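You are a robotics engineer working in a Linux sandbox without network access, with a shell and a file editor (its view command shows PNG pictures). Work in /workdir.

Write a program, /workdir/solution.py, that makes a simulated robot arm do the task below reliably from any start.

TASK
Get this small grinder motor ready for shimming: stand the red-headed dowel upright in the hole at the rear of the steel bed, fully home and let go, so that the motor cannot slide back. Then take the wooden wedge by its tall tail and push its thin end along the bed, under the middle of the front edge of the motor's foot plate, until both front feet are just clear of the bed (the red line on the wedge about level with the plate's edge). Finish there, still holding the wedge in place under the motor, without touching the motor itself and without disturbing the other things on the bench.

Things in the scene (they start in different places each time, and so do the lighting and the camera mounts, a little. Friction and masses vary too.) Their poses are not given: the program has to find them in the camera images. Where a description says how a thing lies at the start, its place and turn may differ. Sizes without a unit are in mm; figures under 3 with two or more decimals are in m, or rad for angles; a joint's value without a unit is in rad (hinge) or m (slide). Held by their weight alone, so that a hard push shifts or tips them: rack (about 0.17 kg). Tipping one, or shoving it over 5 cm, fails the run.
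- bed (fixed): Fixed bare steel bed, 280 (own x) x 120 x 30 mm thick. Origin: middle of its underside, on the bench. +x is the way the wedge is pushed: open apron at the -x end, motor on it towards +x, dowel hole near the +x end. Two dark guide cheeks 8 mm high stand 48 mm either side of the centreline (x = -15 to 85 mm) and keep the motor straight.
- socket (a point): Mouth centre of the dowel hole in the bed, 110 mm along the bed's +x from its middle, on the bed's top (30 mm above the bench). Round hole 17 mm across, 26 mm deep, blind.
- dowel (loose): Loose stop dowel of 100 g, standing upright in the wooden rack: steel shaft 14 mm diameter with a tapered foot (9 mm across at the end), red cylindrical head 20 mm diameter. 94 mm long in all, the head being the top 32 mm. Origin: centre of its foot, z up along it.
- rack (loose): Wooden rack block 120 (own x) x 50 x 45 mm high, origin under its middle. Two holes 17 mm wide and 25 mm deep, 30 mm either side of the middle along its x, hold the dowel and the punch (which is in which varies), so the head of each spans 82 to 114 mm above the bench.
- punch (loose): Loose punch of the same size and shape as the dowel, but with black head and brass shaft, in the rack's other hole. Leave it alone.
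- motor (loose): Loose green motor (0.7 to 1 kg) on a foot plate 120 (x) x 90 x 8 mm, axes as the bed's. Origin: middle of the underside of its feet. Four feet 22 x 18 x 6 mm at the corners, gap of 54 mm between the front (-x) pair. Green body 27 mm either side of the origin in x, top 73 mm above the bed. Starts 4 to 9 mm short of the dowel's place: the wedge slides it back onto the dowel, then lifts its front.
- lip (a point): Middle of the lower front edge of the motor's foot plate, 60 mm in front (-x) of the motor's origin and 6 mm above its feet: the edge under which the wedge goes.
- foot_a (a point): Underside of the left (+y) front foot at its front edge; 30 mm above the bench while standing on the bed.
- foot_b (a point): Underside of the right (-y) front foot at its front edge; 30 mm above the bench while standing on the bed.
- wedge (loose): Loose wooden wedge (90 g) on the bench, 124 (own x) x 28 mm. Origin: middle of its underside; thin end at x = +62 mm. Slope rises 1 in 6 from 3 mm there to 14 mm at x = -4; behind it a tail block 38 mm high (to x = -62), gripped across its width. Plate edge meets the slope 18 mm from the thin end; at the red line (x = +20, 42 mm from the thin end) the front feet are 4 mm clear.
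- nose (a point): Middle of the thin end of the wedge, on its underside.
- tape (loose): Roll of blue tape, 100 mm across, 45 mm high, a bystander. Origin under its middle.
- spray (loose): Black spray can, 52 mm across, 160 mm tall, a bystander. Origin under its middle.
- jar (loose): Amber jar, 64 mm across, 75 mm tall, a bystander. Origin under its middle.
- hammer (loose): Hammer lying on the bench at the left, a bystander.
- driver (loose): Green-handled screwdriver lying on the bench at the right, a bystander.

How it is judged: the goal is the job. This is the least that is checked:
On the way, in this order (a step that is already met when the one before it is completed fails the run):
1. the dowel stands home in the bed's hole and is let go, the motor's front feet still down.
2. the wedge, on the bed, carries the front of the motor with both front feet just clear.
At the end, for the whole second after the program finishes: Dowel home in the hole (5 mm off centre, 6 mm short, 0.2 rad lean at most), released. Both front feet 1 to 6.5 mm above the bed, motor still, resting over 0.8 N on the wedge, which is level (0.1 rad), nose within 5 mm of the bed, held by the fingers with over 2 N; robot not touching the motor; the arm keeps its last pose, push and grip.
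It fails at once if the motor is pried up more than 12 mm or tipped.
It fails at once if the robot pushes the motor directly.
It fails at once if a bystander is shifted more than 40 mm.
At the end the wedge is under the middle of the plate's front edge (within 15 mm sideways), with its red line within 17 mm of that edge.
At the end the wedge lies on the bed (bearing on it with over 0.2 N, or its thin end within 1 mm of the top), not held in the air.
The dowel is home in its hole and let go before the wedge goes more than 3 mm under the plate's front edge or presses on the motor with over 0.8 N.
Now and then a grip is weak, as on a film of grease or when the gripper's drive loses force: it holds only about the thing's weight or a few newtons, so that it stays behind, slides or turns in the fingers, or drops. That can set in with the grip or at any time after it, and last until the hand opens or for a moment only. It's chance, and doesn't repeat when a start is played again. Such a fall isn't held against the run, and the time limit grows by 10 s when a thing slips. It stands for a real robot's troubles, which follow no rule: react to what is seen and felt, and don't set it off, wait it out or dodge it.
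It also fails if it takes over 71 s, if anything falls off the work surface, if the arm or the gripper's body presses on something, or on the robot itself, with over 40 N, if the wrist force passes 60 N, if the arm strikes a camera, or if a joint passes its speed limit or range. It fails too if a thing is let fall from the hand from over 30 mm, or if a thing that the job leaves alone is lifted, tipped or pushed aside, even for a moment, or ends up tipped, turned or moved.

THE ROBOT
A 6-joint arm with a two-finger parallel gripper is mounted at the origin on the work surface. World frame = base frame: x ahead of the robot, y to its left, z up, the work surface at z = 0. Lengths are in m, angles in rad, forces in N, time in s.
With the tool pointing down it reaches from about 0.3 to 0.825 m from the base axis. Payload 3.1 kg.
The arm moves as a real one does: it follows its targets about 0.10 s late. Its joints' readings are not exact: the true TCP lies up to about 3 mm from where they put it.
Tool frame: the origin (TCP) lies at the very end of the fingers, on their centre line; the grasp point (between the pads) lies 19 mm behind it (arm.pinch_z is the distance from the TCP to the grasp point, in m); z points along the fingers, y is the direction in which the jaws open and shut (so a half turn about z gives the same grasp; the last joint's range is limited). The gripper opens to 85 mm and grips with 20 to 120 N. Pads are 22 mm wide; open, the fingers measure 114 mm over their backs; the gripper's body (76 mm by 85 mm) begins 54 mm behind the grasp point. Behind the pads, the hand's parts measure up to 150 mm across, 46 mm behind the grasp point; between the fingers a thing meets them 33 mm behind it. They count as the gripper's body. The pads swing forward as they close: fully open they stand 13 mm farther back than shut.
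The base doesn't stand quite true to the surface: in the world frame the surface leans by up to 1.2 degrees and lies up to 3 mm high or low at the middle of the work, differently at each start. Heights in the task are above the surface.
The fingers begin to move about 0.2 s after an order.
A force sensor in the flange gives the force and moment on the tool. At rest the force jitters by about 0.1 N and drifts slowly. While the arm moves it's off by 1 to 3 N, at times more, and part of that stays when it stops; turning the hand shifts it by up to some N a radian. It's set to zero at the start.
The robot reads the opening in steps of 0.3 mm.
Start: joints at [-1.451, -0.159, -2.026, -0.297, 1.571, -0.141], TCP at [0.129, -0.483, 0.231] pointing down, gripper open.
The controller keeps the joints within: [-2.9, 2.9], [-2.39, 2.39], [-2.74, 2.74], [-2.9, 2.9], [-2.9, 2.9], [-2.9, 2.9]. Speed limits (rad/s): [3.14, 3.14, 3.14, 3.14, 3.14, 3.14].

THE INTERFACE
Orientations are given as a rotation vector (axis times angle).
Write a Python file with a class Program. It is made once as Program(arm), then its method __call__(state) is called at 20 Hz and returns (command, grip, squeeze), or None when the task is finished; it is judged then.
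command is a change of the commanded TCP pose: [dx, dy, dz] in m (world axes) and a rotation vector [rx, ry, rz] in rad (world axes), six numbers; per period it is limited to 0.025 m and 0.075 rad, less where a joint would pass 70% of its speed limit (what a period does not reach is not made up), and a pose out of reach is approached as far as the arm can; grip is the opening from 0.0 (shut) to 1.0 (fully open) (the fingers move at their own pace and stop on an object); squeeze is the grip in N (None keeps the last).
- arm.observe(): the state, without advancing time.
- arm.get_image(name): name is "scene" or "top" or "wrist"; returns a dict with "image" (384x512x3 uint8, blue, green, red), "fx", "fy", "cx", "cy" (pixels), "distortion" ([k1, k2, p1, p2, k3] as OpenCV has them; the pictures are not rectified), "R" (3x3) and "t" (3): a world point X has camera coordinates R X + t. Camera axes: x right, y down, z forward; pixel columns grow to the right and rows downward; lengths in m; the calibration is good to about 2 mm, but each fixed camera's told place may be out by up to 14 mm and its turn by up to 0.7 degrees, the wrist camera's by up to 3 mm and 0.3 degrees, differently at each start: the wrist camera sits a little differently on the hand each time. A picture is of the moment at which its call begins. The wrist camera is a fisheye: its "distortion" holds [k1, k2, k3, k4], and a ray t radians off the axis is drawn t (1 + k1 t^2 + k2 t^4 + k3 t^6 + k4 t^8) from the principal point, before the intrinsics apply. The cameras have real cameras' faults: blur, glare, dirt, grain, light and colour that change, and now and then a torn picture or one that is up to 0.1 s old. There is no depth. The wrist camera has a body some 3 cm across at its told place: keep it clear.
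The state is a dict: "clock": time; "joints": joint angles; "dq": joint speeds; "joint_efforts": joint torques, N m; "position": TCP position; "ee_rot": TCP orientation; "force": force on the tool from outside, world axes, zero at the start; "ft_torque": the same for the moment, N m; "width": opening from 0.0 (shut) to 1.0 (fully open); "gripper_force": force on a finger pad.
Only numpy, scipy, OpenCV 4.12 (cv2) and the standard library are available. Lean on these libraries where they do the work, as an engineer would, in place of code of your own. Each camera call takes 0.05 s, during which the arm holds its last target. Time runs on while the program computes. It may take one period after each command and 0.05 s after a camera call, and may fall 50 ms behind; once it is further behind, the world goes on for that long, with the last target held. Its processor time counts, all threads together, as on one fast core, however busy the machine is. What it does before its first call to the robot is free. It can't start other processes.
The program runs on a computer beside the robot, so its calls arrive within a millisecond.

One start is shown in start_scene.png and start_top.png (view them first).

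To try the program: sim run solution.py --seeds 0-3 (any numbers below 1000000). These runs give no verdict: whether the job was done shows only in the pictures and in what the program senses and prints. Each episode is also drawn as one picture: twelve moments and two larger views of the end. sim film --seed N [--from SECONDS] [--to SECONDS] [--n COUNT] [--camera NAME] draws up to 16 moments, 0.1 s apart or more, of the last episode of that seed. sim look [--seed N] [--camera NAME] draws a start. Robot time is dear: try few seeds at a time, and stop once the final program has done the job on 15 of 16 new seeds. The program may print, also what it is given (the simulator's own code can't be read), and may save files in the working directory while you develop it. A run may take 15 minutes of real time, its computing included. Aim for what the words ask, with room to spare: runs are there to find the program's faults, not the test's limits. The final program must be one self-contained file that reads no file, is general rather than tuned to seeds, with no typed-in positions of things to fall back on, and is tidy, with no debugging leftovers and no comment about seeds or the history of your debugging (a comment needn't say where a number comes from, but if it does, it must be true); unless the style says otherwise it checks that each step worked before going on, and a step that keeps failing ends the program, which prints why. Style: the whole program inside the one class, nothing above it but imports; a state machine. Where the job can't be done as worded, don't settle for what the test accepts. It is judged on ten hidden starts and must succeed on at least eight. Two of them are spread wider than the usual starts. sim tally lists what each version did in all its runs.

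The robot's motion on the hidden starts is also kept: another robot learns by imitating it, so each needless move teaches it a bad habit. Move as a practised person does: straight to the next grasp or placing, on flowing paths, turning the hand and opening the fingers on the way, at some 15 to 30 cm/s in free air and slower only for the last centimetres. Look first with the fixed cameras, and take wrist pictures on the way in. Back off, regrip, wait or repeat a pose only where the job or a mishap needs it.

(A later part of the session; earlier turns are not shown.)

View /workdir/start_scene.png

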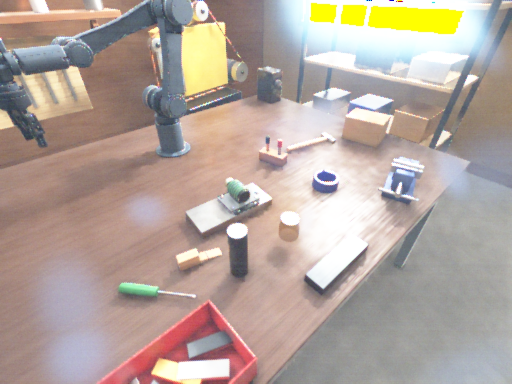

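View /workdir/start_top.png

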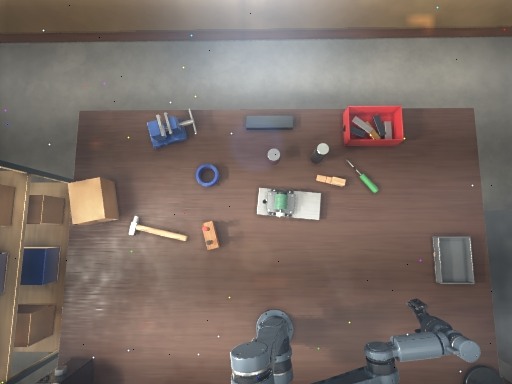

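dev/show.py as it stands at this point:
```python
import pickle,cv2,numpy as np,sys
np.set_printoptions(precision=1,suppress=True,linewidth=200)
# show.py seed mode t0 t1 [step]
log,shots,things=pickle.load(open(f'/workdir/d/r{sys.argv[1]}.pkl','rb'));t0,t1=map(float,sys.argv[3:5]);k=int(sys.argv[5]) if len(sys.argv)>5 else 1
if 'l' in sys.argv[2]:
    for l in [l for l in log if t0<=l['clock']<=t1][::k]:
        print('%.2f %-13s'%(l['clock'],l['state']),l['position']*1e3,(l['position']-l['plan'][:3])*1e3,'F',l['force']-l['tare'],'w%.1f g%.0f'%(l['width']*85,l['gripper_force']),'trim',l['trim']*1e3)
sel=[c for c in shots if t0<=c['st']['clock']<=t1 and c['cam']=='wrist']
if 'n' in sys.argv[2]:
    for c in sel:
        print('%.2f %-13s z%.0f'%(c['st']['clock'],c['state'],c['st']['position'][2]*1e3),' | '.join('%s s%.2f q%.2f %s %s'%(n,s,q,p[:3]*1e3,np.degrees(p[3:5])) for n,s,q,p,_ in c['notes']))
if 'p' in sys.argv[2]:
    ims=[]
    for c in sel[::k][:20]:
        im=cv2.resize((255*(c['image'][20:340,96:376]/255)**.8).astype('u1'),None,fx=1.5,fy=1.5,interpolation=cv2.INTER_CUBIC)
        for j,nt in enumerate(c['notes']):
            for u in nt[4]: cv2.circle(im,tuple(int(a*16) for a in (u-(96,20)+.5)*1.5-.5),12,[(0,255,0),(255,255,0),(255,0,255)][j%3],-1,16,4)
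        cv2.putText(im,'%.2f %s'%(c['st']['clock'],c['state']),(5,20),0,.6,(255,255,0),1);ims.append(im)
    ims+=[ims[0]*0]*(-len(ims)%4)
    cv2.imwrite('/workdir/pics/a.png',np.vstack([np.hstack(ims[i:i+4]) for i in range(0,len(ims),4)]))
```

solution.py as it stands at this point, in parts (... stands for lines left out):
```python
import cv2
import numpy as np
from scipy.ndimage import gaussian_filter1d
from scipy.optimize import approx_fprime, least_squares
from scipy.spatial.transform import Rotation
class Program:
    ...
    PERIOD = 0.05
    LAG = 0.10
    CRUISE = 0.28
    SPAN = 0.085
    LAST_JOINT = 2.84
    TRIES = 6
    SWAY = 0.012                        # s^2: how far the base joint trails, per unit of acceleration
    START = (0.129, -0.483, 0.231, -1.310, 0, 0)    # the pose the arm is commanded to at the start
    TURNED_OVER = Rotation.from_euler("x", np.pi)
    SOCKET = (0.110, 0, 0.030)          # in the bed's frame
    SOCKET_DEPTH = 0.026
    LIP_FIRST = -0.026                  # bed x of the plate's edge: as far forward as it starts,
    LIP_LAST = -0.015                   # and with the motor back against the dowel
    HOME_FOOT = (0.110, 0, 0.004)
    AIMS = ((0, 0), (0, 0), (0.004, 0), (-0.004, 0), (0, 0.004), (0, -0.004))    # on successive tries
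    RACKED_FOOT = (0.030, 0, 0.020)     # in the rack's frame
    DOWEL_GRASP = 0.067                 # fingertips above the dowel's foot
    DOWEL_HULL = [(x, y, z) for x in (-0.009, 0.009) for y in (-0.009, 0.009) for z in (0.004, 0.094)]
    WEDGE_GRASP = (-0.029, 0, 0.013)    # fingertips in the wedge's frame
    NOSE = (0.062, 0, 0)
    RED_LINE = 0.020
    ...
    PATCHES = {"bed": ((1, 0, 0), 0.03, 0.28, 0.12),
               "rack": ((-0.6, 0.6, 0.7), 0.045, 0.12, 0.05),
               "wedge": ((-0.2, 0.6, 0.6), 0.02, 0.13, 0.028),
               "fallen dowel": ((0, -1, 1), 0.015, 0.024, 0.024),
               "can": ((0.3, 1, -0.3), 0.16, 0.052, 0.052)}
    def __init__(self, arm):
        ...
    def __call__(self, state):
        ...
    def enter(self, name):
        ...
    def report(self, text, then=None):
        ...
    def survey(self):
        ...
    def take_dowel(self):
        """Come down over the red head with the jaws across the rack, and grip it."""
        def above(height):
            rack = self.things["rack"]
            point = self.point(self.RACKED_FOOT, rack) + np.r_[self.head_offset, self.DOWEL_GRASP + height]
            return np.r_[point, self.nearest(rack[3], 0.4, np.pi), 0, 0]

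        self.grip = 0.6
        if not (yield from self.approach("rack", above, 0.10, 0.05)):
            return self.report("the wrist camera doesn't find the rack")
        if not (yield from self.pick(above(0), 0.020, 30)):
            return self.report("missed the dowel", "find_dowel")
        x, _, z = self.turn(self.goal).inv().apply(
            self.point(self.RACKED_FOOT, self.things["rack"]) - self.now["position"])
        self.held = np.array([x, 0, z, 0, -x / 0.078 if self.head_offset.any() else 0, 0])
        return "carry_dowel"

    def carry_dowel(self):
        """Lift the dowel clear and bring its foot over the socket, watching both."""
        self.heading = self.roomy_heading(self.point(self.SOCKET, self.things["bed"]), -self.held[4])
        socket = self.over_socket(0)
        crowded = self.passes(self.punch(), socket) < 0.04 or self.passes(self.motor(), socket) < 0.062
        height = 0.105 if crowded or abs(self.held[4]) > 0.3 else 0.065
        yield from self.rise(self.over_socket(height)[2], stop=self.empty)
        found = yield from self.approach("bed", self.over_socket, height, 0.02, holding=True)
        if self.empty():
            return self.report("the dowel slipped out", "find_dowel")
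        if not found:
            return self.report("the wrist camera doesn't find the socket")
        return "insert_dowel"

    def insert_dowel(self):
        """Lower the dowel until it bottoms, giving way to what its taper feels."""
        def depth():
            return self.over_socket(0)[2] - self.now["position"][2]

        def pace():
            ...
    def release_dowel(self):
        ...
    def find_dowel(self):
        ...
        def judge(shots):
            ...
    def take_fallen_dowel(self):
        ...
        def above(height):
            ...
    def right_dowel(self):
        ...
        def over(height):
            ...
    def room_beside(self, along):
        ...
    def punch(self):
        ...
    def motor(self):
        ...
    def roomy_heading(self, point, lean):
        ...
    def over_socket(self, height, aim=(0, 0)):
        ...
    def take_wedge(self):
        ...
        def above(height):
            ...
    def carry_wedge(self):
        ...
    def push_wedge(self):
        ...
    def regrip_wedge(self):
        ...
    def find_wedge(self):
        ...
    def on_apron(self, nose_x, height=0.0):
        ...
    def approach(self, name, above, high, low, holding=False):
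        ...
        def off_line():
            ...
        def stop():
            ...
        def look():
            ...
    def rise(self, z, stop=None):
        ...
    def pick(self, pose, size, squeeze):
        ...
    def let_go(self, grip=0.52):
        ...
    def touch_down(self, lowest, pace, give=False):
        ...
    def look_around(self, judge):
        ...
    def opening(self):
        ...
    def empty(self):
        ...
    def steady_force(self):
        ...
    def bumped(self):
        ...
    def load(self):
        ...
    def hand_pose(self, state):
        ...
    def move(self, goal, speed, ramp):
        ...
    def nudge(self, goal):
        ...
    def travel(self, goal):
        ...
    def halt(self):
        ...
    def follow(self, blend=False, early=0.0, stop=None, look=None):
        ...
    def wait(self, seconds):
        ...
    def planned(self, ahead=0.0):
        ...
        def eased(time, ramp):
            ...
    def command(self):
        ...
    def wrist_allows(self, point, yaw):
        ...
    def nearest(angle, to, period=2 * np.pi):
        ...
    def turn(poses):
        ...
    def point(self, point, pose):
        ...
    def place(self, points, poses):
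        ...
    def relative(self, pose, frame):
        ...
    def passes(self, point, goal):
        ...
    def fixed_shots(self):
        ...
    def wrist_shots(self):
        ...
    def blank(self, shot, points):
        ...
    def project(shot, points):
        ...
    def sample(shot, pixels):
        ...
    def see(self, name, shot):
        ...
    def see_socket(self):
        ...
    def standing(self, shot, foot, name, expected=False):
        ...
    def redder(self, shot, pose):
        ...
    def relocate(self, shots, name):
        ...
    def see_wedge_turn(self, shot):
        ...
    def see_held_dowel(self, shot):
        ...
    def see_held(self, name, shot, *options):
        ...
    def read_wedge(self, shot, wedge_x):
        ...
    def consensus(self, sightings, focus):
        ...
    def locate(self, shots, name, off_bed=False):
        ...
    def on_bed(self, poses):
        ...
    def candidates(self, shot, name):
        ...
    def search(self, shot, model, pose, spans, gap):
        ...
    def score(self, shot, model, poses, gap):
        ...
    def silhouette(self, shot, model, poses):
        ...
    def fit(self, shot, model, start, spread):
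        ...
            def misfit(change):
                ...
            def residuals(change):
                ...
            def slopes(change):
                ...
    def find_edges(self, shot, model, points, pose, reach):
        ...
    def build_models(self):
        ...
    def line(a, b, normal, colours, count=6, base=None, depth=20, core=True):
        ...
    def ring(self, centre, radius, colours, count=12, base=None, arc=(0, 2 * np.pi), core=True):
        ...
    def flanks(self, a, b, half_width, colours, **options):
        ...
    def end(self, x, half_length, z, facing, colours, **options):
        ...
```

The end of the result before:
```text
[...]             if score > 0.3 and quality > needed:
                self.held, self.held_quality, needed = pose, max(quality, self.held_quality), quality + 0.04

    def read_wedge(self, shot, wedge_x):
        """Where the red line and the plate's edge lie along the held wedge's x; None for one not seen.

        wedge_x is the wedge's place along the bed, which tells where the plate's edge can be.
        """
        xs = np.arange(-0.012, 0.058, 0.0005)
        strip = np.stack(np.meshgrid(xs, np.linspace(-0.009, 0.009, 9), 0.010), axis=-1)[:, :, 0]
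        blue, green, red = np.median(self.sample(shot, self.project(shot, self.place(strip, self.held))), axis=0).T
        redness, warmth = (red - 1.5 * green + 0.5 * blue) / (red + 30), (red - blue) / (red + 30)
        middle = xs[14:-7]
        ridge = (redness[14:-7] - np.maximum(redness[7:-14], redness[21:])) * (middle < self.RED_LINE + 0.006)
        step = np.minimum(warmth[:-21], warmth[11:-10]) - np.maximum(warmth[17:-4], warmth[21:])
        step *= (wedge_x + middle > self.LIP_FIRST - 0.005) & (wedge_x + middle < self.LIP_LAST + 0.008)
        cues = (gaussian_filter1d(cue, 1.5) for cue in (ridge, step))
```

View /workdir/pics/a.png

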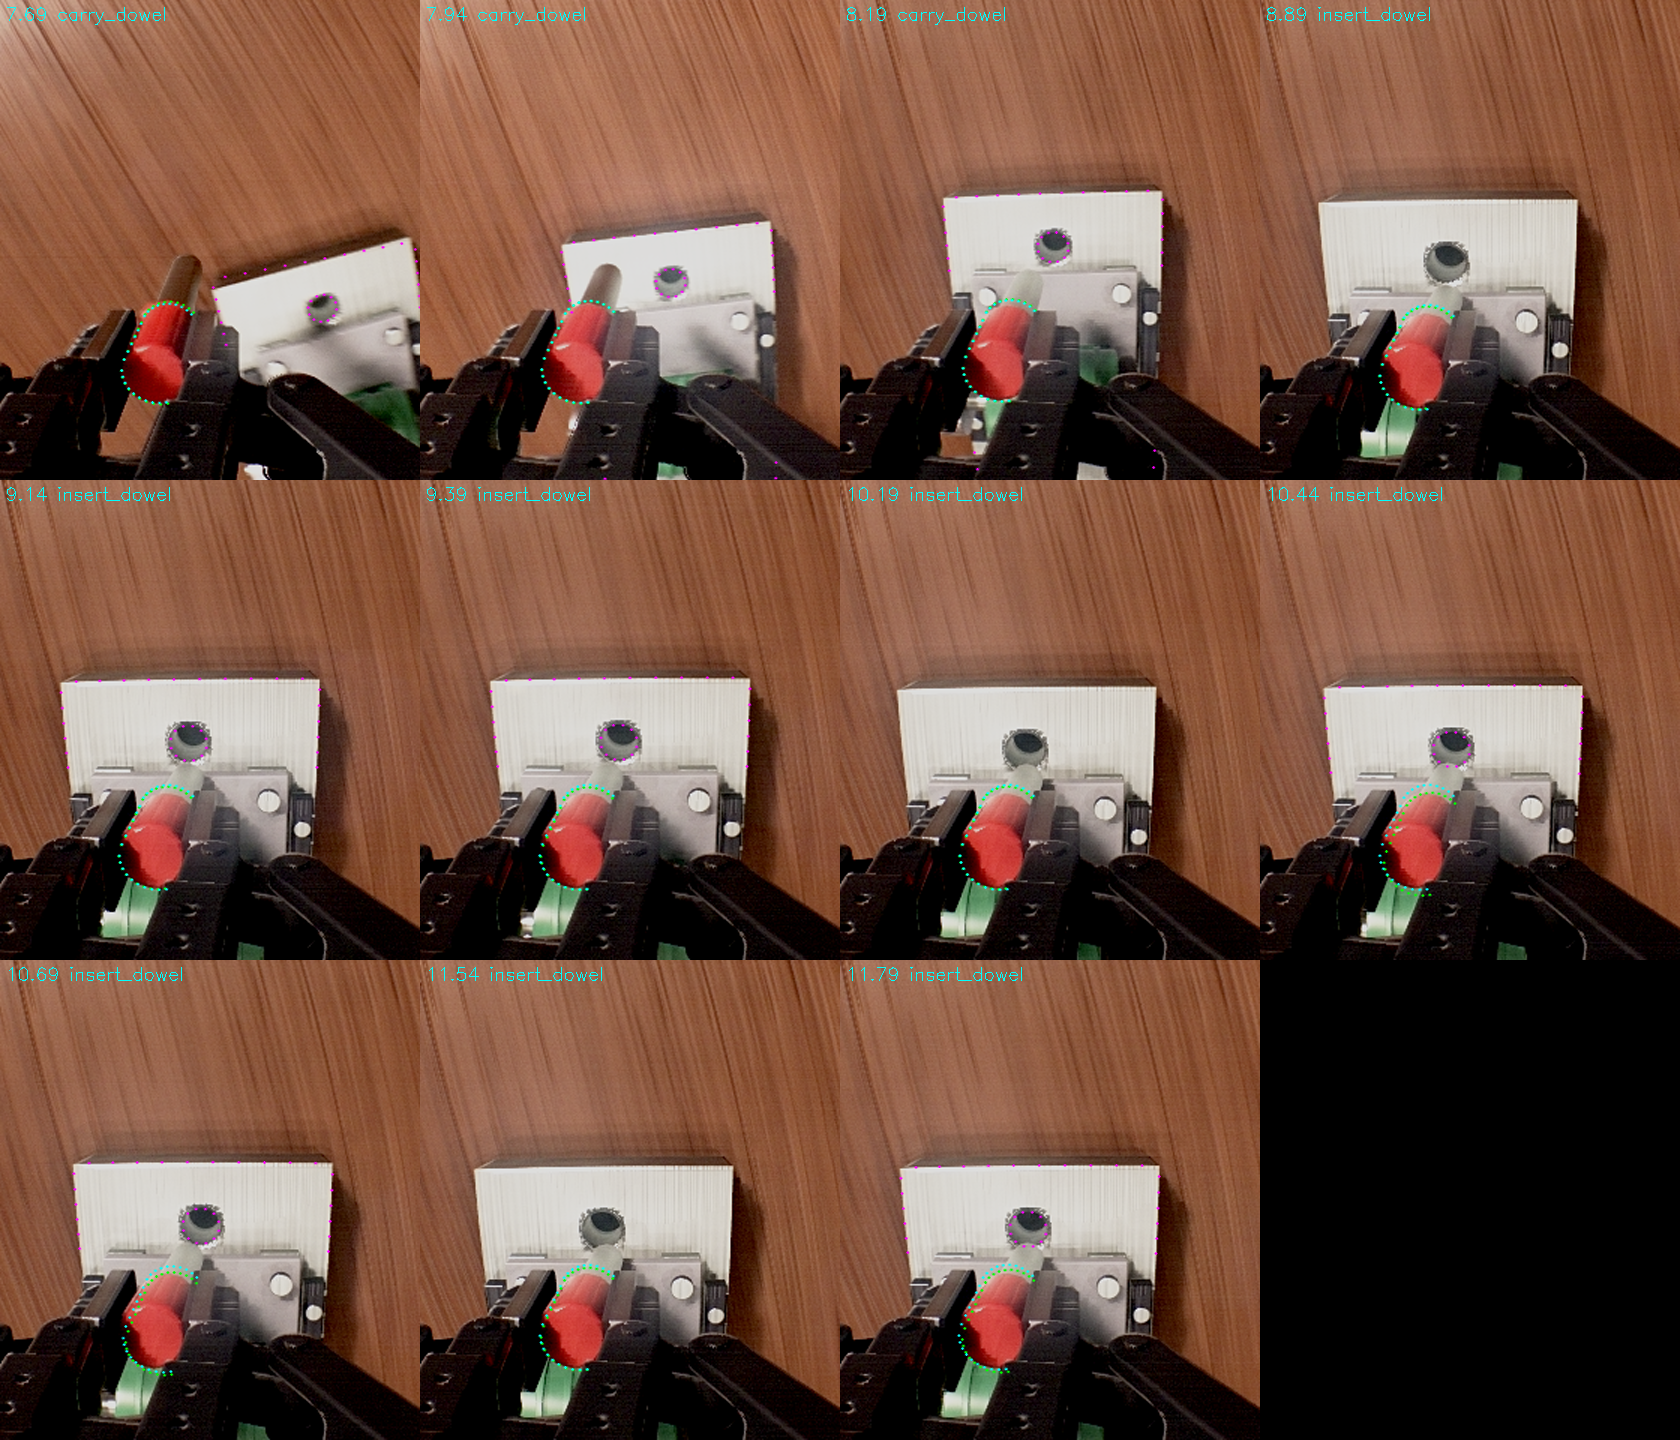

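```bash
cd /workdir && ls d/r*.pkl | tr '\n' ' '; cat > dev/dw.py <<'E'
import pickle,cv2,numpy as np,sys
sys.path.insert(0,'/workdir')
from solution import Program
ims=[]
for sd in range(32,49):
    log,shots,things=pickle.load(open(f'/workdir/d/r{sd}.pkl','rb'))
    cs=[c for c in shots if c['state']=='carry_dowel']
    g=[l['gripper_force'] for l in log if l['state']=='carry_dowel'];w=[l['width']*85 for l in log if l['state']=='carry_dowel']
    print(sd,len(cs),np.round(g[::6]),np.round(w[::12],1))
    for c in (cs[0],cs[-1]):
        im=cv2.resize((255*(c['image'][160:310,160:270]/255)**.8).astype('u1'),None,fx=2,fy=2,interpolation=cv2.INTER_CUBIC)
        cv2.putText(im,'%d'%sd,(5,20),0,.6,(255,255,0),1);ims.append(im)
ims+=[ims[0]*0]*(-len(ims)%8)
cv2.imwrite('/workdir/pics/a.png',np.vstack([np.hstack(ims[i:i+8]) for i in range(0,len(ims),8)]))
E
python3 dev/dw.py; python3 dev/show.py 47 nl 3.5 6.1
```

View /workdir/pics/a.png

```text
d/r0.pkl d/r1.pkl d/r10.pkl d/r11.pkl d/r12.pkl d/r13.pkl d/r14.pkl d/r15.pkl d/r16.pkl d/r17.pkl d/r18.pkl d/r19.pkl d/r2.pkl d/r20.pkl d/r21.pkl d/r22.pkl d/r3.pkl d/r32.pkl d/r33.pkl d/r34.pkl d/r35.pkl d/r36.pkl d/r37.pkl d/r38.pkl d/r39.pkl d/r4.pkl d/r40.pkl d/r41.pkl d/r42.pkl d/r43.pkl d/r44.pkl d/r45.pkl d/r46.pkl d/r47.pkl d/r48.pkl d/r5.pkl d/r6.pkl d/r7.pkl d/r8.pkl d/r9.pkl 32 5 [32.  2. 33. 33. 33. 33. 33. 33.] [18.7 18.7 18.7 18.7]
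33 3 [32. 32. 32. 32. 32. 32. 32. 32.] [18.7 18.7 18.7 18.7]
34 3 [33. 33. 33. 33. 33. 33. 33. 33.] [18.7 18.7 18.7 18.7]
35 4 [32. 32. 32. 32. 32. 32. 32. 32. 32.] [19. 19. 19. 19. 19.]
36 4 [33. 32. 32. 32. 32. 32. 32. 32.] [18.7 18.7 18.7 18.7]
37 4 [33. 33. 33. 33. 33. 33. 33. 33. 33.] [18.7 18.7 18.7 18.7 18.7]
38 4 [33. 32. 32. 32. 32.  6. 33. 33. 33.] [18.7 18.7 18.7 18.4 18.4]
39 3 [33. 32. 32. 32. 32. 32. 32. 32.] [18.7 18.7 18.7 18.7]
40 4 [32. 32. 32. 32. 32. 32. 32. 32.] [18.7 18.7 18.7 18.7]
41 4 [32. 32. 32. 32. 32. 32. 32. 32.] [18.7 18.7 18.7 18.7]
42 3 [32. 32. 32. 32. 32. 32. 32. 32.] [19. 19. 19. 19.]
43 3 [33. 33. 33. 33. 33. 33. 33. 33.] [18.7 18.7 18.7 18.7]
44 4 [32. 32. 32. 32. 32. 32. 32. 32.] [18.7 18.7 18.7 18.7]
45 4 [32. 32. 32. 32. 32. 32. 32. 32. 32.] [18.7 18.7 18.7 18.7 18.7]
46 3 [32. 32. 32. 32. 32. 32. 32. 32.] [18.7 18.7 18.7 18.7]
47 3 [32. 25. 24. 24. 24. 24. 24. 22.] [18.7 19.  19.  19. ]
48 4 [32. 32. 32. 32. 32. 32. 32. 32. 32. 32. 32.] [18.7 18.7 18.7 18.7 18.7 18.7]
3.54 take_dowel    [377.9 202.2 196.4] [ -8.7 -39.9   2.1] F [1.2 0.2 0.2] w50.9 g0 trim [ 0.2  0.  -0.2]
3.59 take_dowel    [380.3 215.8 195.9] [-10.  -39.6   2.2] F [ 2.1  1.1 -0.8] w50.9 g0 trim [ 0.2  0.  -0.2]
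3.64 take_dowel    [383.2 229.4 195.3] [-11.2 -39.3   2.3] F [1.9 1.3 0.4] w50.9 g0 trim [ 0.2  0.  -0.2]
3.69 take_dowel    [386.5 242.9 194.7] [-12.3 -39.1   2.4] F [2.2 1.8 0.4] w50.9 g0 trim [ 0.2  0.  -0.2]
3.74 take_dowel    [390.2 256.3 194.1] [-13.1 -38.8   2.5] F [ 2.4  1.2 -0.3] w50.9 g0 trim [ 0.1  0.  -0.2]
3.79 take_dowel    [394.2 269.7 193.5] [-13.8 -38.6   2.5] F [2.5 2.  0.4] w50.9 g0 trim [ 0.1  0.  -0.2]
3.84 take_dowel    [398.4 283.1 192.9] [-14.2 -38.3   2.6] F [ 2.3  1.2 -0.1] w50.9 g0 trim [ 0.1  0.  -0.2]
3.89 take_dowel    [402.9 296.3 192.3] [-14.1 -37.8   2.9] F [2.3 1.5 0.1] w50.9 g0 trim [ 0.1  0.  -0.2]
3.99 take_dowel    [408.4 317.9 190.8] [-12.8 -28.    2.5] F [ 1.9  0.6 -0.9] w50.9 g0 trim [ 0.1  0.  -0.2]
4.04 take_dowel    [411.6 326.5 190.6] [-13.3 -30.    3.9] F [ 2.4  1.2 -0.7] w50.9 g0 trim [ 0.1  0.  -0.2]
4.09 take_dowel    [415.8 336.7 190. ] [-12.4 -28.9   5.4] F [2.1 2.  0.2] w50.9 g0 trim [ 0.1  0.  -0.2]
4.14 take_dowel    [420.2 346.8 188.9] [-10.4 -26.    6.9] F [2.4 2.  0.5] w50.9 g0 trim [ 0.1  0.  -0.2]
4.24 take_dowel    [424.  363.  185.4] [ -7.6 -14.    6.8] F [-1.6  4.6 -0.9] w50.9 g0 trim [ 0.1  0.  -0.2]
4.29 take_dowel    [426.8 367.7 184.4] [ -3.8 -10.2   9.8] F [1.8 1.6 0.8] w50.9 g0 trim [ 0.   0.  -0.1]
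4.34 take_dowel    [429.2 371.8 182.2] [ 0.8 -4.3 12. ] F [3.2 2.4 0.8] w50.9 g0 trim [ 0.1  0.  -0.1]
4.39 take_dowel    [429.7 374.6 178.7] [ 4.1  1.5 13.3] F [ 2.2  2.1 -0.2] w50.9 g0 trim [ 0.2  0.  -0.1]
4.49 take_dowel    [429.7 377.7 176. ] [ 6.1  7.2 15.4] F [2.6 3.  0.8] w50.9 g0 trim [ 0.2  0.  -0.1]
4.54 take_dowel    [428.2 377.1 173.1] [ 5.8  8.  17.4] F [3.4 2.  2. ] w50.9 g0 trim [ 0.2  0.  -0.1]
4.59 take_dowel    [425.1 374.9 166.7] [ 2.8  6.1 15.9] F [ 2.2  1.2 -0.4] w50.9 g0 trim [ 0.1  0.  -0.1]
4.64 take_dowel    [422.4 372.9 160.9] [ 0.1  4.  15.3] F [ 1.3  1.3 -0.5] w50.9 g0 trim [ 0.2  0.  -0.1]
4.69 take_dowel    [421.6 372.4 156.8] [-0.7  3.5 16.7] F [2.3 2.2 0.8] w50.9 g0 trim [ 0.2 -0.2 -0.1]
4.74 take_dowel    [421.2 372.1 151.8] [-1.1  3.2 17.4] F [1.9 2.3 0.5] w50.9 g0 trim [ 0.3 -0.4 -0. ]
4.79 take_dowel    [420.9 371.9 146.3] [-1.3  3.  17.9] F [ 2.1  1.9 -0.1] w50.9 g0 trim [ 0.3 -0.5 -0. ]
4.84 take_dowel    [420.9 371.9 140.8] [-1.4  3.  18.6] F [2.6 1.9 0.9] w50.9 g0 trim [ 0.4 -0.6 -0. ]
4.89 take_dowel    [420.8 371.8 135.1] [-1.4  2.9 19. ] F [3.  2.  0.7] w50.9 g0 trim [ 0.4 -0.7 -0. ]
4.94 take_dowel    [420.8 371.8 129. ] [-1.5  2.9 18.9] F [2.3 1.9 0.8] w50.9 g0 trim [ 0.4 -0.8 -0. ]
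4.99 take_dowel    [420.7 371.8 122.9] [-1.5  2.9 18.5] F [2.2 2.4 0.5] w50.9 g0 trim [ 0.5 -0.9 -0. ]
5.04 take_dowel    [420.7 371.8 116.7] [-1.6  2.9 17.5] F [2.3 2.6 0. ] w50.9 g0 trim [ 0.5 -1.  -0. ]
5.09 take_dowel    [420.6 371.7 110.8] [-1.6  2.8 16.2] F [ 2.4  2.3 -0.3] w50.9 g0 trim [ 0.6 -1.  -0. ]
5.14 take_dowel    [420.7 371.5 105.2] [-1.6  2.6 14.3] F [ 2.7  1.7 -0.3] w50.9 g0 trim [ 0.6 -1.  -0. ]
5.19 take_dowel    [420.8 371.3 100.2] [-1.5  2.4 12.1] F [2.8 2.1 0. ] w50.9 g0 trim [ 0.6 -1.1 -0. ]
5.24 take_dowel    [420.9 371.1  95.7] [-1.4  2.2  9.5] F [ 2.   2.2 -0.2] w50.9 g0 trim [ 0.6 -1.1 -0. ]
5.29 take_dowel    [421.2 370.4  91.9] [-1.1  1.5  6.8] F [2.4 2.3 0.4] w50.9 g0 trim [ 0.6 -1.  -0. ]
5.34 take_dowel    [421.4 369.9  89. ] [-0.8  1.   4.3] F [2.7 2.4 0. ] w50.9 g0 trim [ 0.6 -1.  -0. ]
5.39 take_dowel    [421.7 369.4  87.1] [-0.5  0.5  2.5] F [ 2.8  2.4 -0.2] w50.9 g0 trim [ 0.5 -0.9 -0.1]
5.44 take_dowel    [422.  369.1  86.1] [-0.2  0.2  1.5] F [3.  2.3 0.1] w50.9 g0 trim [ 0.5 -0.8 -0.1]
5.49 take_dowel    [422.3 368.9  85.6] [0. 0. 1.] F [ 2.9  2.5 -0.2] w50.9 g0 trim [ 0.4 -0.7 -0.2]
5.54 take_dowel    [422.5 368.8  85.4] [ 0.2 -0.1  0.8] F [2.5 2.2 0.2] w50.9 g0 trim [ 0.4 -0.6 -0.2]
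5.59 take_dowel    [422.6 368.7  85.3] [ 0.3 -0.2  0.7] F [ 2.4  2.4 -0.3] w45.2 g0 trim [ 0.3 -0.5 -0.2]
5.64 take_dowel    [422.6 368.6  85.2] [ 0.4 -0.3  0.6] F [ 2.6  2.4 -0.1] w37.7 g0 trim [ 0.2 -0.4 -0.2]
5.69 take_dowel    [422.6 368.5  85.1] [ 0.3 -0.4  0.5] F [ 2.8  2.1 -0. ] w30.5 g0 trim [ 0.2 -0.4 -0.2]
5.74 take_dowel    [422.6 368.5  85. ] [ 0.3 -0.4  0.4] F [ 2.4  2.3 -0.2] w22.7 g0 trim [ 0.2 -0.3 -0.2]
5.79 take_dowel    [422.7 368.6  85.2] [ 0.4 -0.3  0.6] F [ 3.1  2.5 -0.4] w18.7 g32 trim [ 0.1 -0.2 -0.2]
5.84 take_dowel    [422.7 368.6  85.1] [ 0.4 -0.3  0.5] F [2.9 2.2 0.2] w18.7 g32 trim [ 0.1 -0.2 -0.2]
5.89 carry_dowel   [422.7 368.6  85.1] [ 0.4 -0.3  0.4] F [2.9 2.3 0.8] w18.7 g32 trim [ 0.  -0.2 -0.2]
5.94 carry_dowel   [422.6 368.6  85.1] [ 0.4 -0.3 -0.6] F [2.5 2.1 1.2] w18.7 g32 trim [ 0.  -0.1 -0.2]
5.99 carry_dowel   [422.6 368.6  85.1] [ 0.4 -0.3 -3. ] F [2.6 2.4 0.7] w18.7 g32 trim [-0.  -0.1 -0.2]
6.04 carry_dowel   [422.6 368.6  85.1] [ 0.4 -0.3 -7.3] F [2.5 2.8 0.6] w18.7 g32 trim [-0.  -0.1 -0.2]
6.09 carry_dowel   [422.4 368.5  85. ] [  0.1  -0.4 -13.4] F [2.9 3.9 1.6] w18.7 g32 trim [-0.  -0.  -0.2]
3.89 take_dowel    z192 rack top s0.38 q0.75 [393.1 360.6  -1.6] [15.7  0. ]
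4.14 take_dowel    z189 rack top s0.35 q0.87 [393.6 360.8  -1.4] [15.7  0. ]
4.39 take_dowel    z179 rack top s0.42 q0.80 [393.2 361.1  -3.4] [15.1  0. ]
```

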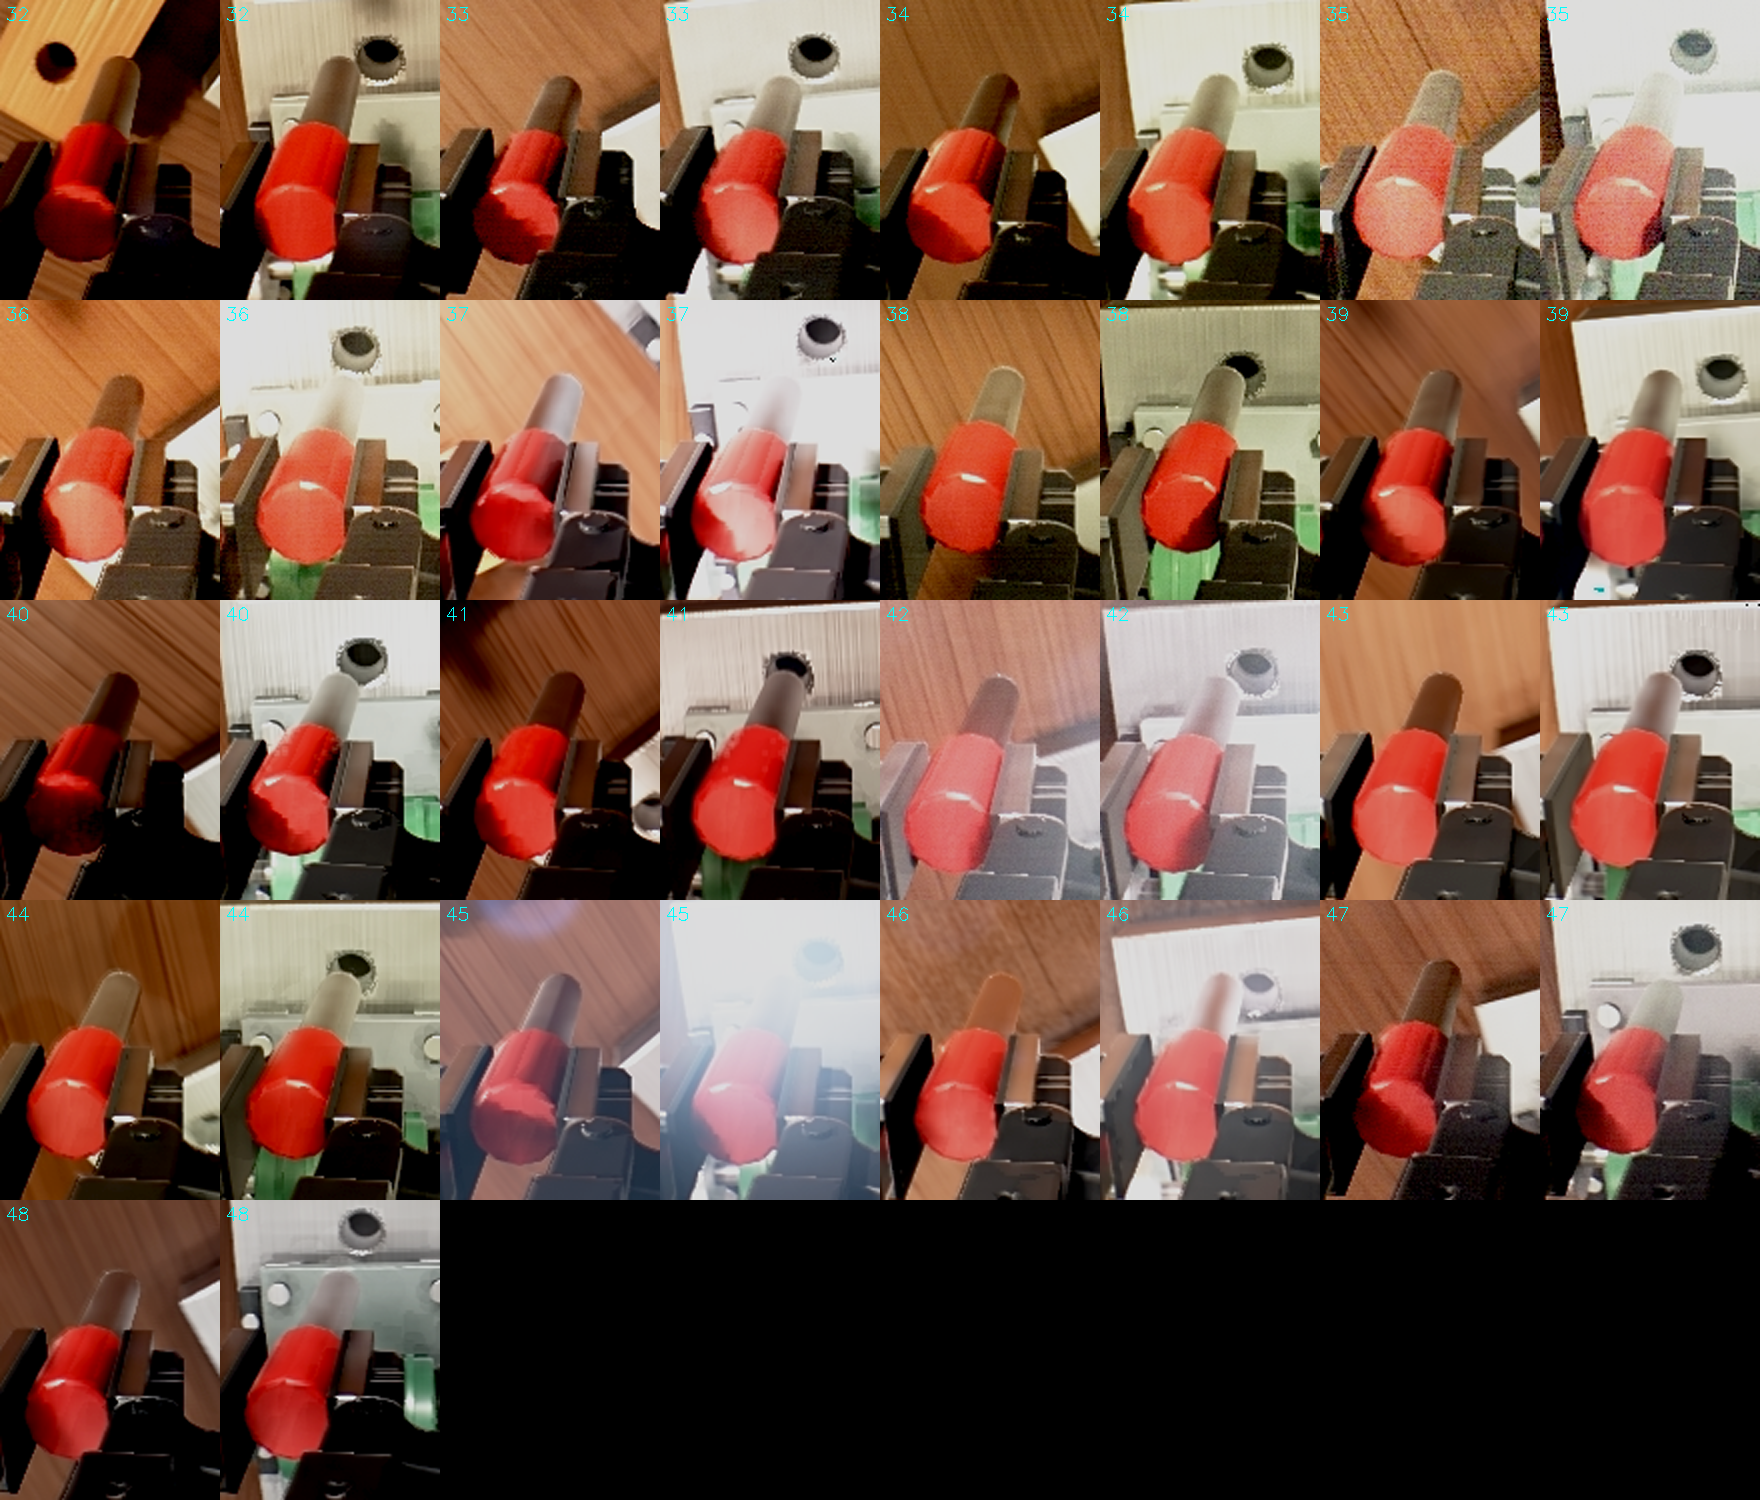

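```bash
cd /workdir && cat > dev/dw2.py <<'E'
import pickle,cv2,numpy as np,sys,time
sys.path.insert(0,'/workdir')
np.set_printoptions(precision=1,suppress=True,linewidth=220)
from solution import Program
class A:
    def observe(s): return s.c['st']
    def get_image(s,n): return {k:s.c[k] for k in ('image','fx','fy','cx','cy','distortion','R','t')}
a=A();p=Program(a)
scarlet = ((0, -1.5, 1.5), (0, -2, 1)); either=((.3,.3,.1),(-.3,-.3,-.1))
out=np.array([0.33,0.94,0]);Z=78
head=[p.ring((0,0,63.2-Z),9.6,scarlet,count=10,arc=(-1.0,1.1)),p.ring((0,0,92.8-Z),9.6,scarlet,count=10,arc=(1.4,3.5)),p.line(9.6*out+(0,0,65-Z),9.6*out+(0,0,91-Z),out,scarlet)]
tz=float(sys.argv[1])
shaft=[p.ring((0,0,tz-Z),7,either,count=6,arc=(-1.2,0.6),core=False)]+[p.line(7*s*out+(0,0,tz+4-Z),7*s*out+(0,0,40-Z),s*out,either,count=4,core=False,depth=4) for s in (1,-1)]
mk=lambda parts:{key: np.concatenate([part[key] for part in parts]) for key in parts[0]}
M=[mk(head),mk(head+shaft)]
ims=[]
for sd in [14,18,21]+list(range(32,49)):
    log,shots,things=pickle.load(open(f'/workdir/d/r{sd}.pkl','rb'))
    cs=[c for c in shots if c['state'] in('carry_dowel','insert_dowel')][:8]
    rows=[[],[]]
    for c in cs:
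        a.c=c;_,h=p.wrist_shots()
        for j,m in enumerate(M):
            st=np.array([0,0,0.0105,0,0,0])
            s,po=p.search(h,M[0],st,(0.008,0.006,0,0,0.3,0),0.002)
            q,po=p.fit(h,m,po,(0.003,0.003,0,0,0.06,0))
            f=p.point((0,0,-Z/1e3),po)*1e3
            rows[j].append('%.2f %4.1f %5.1f %5.1f|'%(q,po[0]*1e3,np.degrees(po[4]),f[0]))
        if c is cs[0] or c is cs[-1]:
            im=cv2.resize((255*(c['image'][160:310,160:270]/255)**.8).astype('u1'),None,fx=2,fy=2,interpolation=cv2.INTER_CUBIC)
            for u in p.project(h,p.place(m['top'],po)): cv2.circle(im,tuple(int(a*16) for a in (u-(160,160)+.5)*2-.5),14,(0,255,0),-1,16,4)
            cv2.putText(im,'%d'%sd,(5,20),0,.6,(255,255,0),1);ims.append(im)
    for r in rows: print(sd,' '.join(r))
ims+=[ims[0]*0]*(-len(ims)%8)
cv2.imwrite('/workdir/pics/a.png',np.vstack([np.hstack(ims[i:i+8]) for i in range(0,len(ims),8)]))
E
python3 dev/dw2.py 10
```

View /workdir/pics/a.png

```text
14 0.92  2.0  -1.7   4.4| 1.00  2.0  -0.5   2.7| 1.00  2.2   0.2   1.9| 1.00  2.0  -1.2   3.7| 1.00  2.1  -0.2   2.3|
14 0.88  2.1  -2.4   5.4| 0.88  2.1  -1.9   4.7| 0.96  2.3  -1.8   4.8| 0.90  2.0  -2.5   5.4| 0.90  2.1  -1.9   4.6|
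18 1.00  0.5  -1.3   2.2| 1.00  1.1  -0.1   1.2| 1.00  0.8   4.4  -5.2| 1.00 -4.4  -3.0  -0.4|
18 0.69  0.4  -1.4   2.4| 0.80  1.0  -0.9   2.2| 0.76  1.0   1.7  -1.3| 0.85 -4.4  -1.1  -2.9|
21 0.50  3.1  10.1 -10.5| 0.69  2.1   5.3  -5.1| 0.77  1.7   3.7  -3.3|
21 0.36  3.0   9.7 -10.2| 0.73  1.7   2.8  -2.1| 0.69  1.6   2.5  -1.7|
32 0.88  1.2  -5.3   8.4| 0.56  7.0  20.7 -20.6| 0.46  4.7  10.5  -9.5| 0.62  2.7   4.4  -3.2| 0.62  2.8   4.4  -3.3| 0.85  1.7   0.8   0.6| 0.85  1.9   2.2  -1.2| 0.85  1.9   1.2   0.3|
32 0.88  1.2  -5.0   8.0| 0.23  6.8  20.2 -20.2| 0.23  4.8  11.6 -10.9| 0.65  2.0   0.5   1.2| 0.50  2.3   1.6   0.0| 0.63  1.7   0.1   1.6| 0.75  1.7   1.6  -0.4| 0.69  1.9   0.7   1.0|
33 0.96  0.2   0.3  -0.1| 0.96  0.5   4.8  -6.0| 0.85  0.4   1.2  -1.2|
33 0.87  0.2   0.1   0.1| 0.75  0.6   3.0  -3.5| 0.90  0.4   0.3  -0.0|
34 0.88  0.7   2.8  -3.1| 0.92  0.6   2.3  -2.5| 0.96  0.7   1.8  -1.7|
34 0.73  0.7   2.4  -2.6| 0.90  0.7   0.3   0.3| 0.93  0.7   0.1   0.5|
35 0.85  1.3   0.5   0.6| 0.92  1.1   1.4  -0.8| 0.96  1.5   2.9  -2.4| 1.00  1.5   1.3  -0.3|
35 0.80  1.3  -1.1   2.8| 0.77  1.2  -0.6   1.9| 0.71  1.5   2.2  -1.6| 0.73  1.5   1.0   0.1|
36 0.73  1.1   4.1  -4.5| 0.92  1.1   2.6  -2.5| 0.96  1.0   3.2  -3.4| 1.00  0.8   3.5  -4.0|
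36 0.64  1.2   3.2  -3.2| 0.78  1.1   1.3  -0.7| 0.84  1.0   1.6  -1.1| 0.74  0.8   3.7  -4.2|
37 0.85  0.9   5.2  -6.1| 0.77  0.7   6.1  -7.6| 0.81  0.6   5.3  -6.5| 0.81  0.7   5.0  -6.1|
37 0.74  1.0   4.4  -5.0| 0.72  0.9   4.4  -5.0| 0.64  1.0   3.4  -3.6| 0.64  0.7   5.4  -6.6|
38 0.92  3.4   2.2   0.3| 1.00  3.3   4.7  -3.1| 0.92  3.2   3.3  -1.2| 1.00  3.1   3.1  -1.2|
38 0.66  2.7  -1.2   4.2| 0.71  3.3   4.8  -3.2| 0.88  3.4   0.7   2.5| 0.68  2.5  -0.9   3.7|
39 0.65  1.0   4.4  -5.0| 0.65  1.1   3.7  -3.9| 0.92  0.5   0.9  -0.7|
39 0.50  1.0   3.8  -4.1| 0.50  0.9   2.2  -2.2| 0.91  0.5  -0.6   1.3|
40 0.89  2.4   4.5  -3.7| 0.42  7.8  21.8 -21.1| 0.50  5.9  17.9 -18.1| 0.81  2.3   3.6  -2.6|
40 0.73  2.3   4.2  -3.4| 0.39  7.6  22.8 -22.7| 0.43  5.5  21.4 -23.0| 0.72  2.3   1.3   0.5|
41 0.96  2.0   3.2  -2.3| 0.96  1.9   1.3   0.1| 1.00  1.7   1.1   0.2| 1.00  1.7   3.7  -3.3|
41 0.77  2.0   3.2  -2.4| 0.78  2.0   0.7   1.0| 0.96  1.7   0.1   1.5| 0.83  1.7   3.0  -2.3|
42 0.99 -0.8  -1.9   1.8| 1.00 -0.9  -1.8   1.5| 0.96 -1.1  -3.1   3.1|
42 0.83 -0.8  -0.9   0.5| 0.88 -0.9  -2.3   2.3| 0.70 -1.1  -3.2   3.3|
43 0.96  0.5   1.2  -1.1| 1.00  0.5   2.0  -2.1| 1.00  0.4   0.7  -0.5|
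43 0.95  0.4  -0.1   0.6| 0.93  0.5   0.9  -0.8| 0.93  0.4  -0.5   1.0|
44 1.00  1.7   3.6  -3.1| 1.00  1.7   3.6  -3.2| 1.00  1.7   4.4  -4.4| 0.96  1.6   4.5  -4.4|
44 0.73  1.8   1.9  -0.9| 0.84  1.8   1.8  -0.7| 0.80  1.7   3.1  -2.5| 0.68  1.7   4.1  -3.9|
45 0.96  0.7   0.2   0.5| 0.48  5.0  17.5 -18.5| 0.96  0.5   0.1   0.3| 0.65  1.9   7.7  -8.5|
45 0.84  0.7  -0.6   1.5| 0.33  4.5  16.8 -18.1| 0.93  0.5  -0.3   0.9| 0.40  1.9   7.7  -8.5|
46 1.00  1.1   3.2  -3.3| 1.00  1.0   2.9  -2.9| 0.96  0.9   2.9  -3.1|
46 0.73  1.1   3.0  -3.0| 0.71  1.4  -0.3   1.8| 0.72  1.1   0.4   0.6|
47 0.92  2.1   1.6  -0.1| 0.96  2.1   4.5  -4.0| 0.92  2.2   5.5  -5.3| 0.75  0.0  10.5 -14.2| 0.73  0.1  10.6 -14.2| 0.69  0.1  10.5 -14.1| 0.77  0.0  10.7 -14.4| 0.72  0.1  10.4 -14.1|
47 0.77  2.2   0.3   1.7| 0.73  2.2   2.8  -1.5| 0.62  2.7   2.9  -1.2| 0.57  0.1  11.0 -14.7| 0.57  0.1  10.7 -14.3| 0.55  0.1  10.6 -14.2| 0.66  0.1  10.6 -14.2| 0.59  0.1  10.5 -14.2|
48 0.96  1.8   1.5  -0.3| 0.88  1.7   1.5  -0.2| 0.96  1.8   2.2  -1.2| 1.00  1.8   3.0  -2.3|
48 0.76  1.8   1.3  -0.0| 0.84  1.9  -0.3   2.3| 0.83  1.9   0.3   1.5| 0.68  1.8   2.3  -1.3|
```

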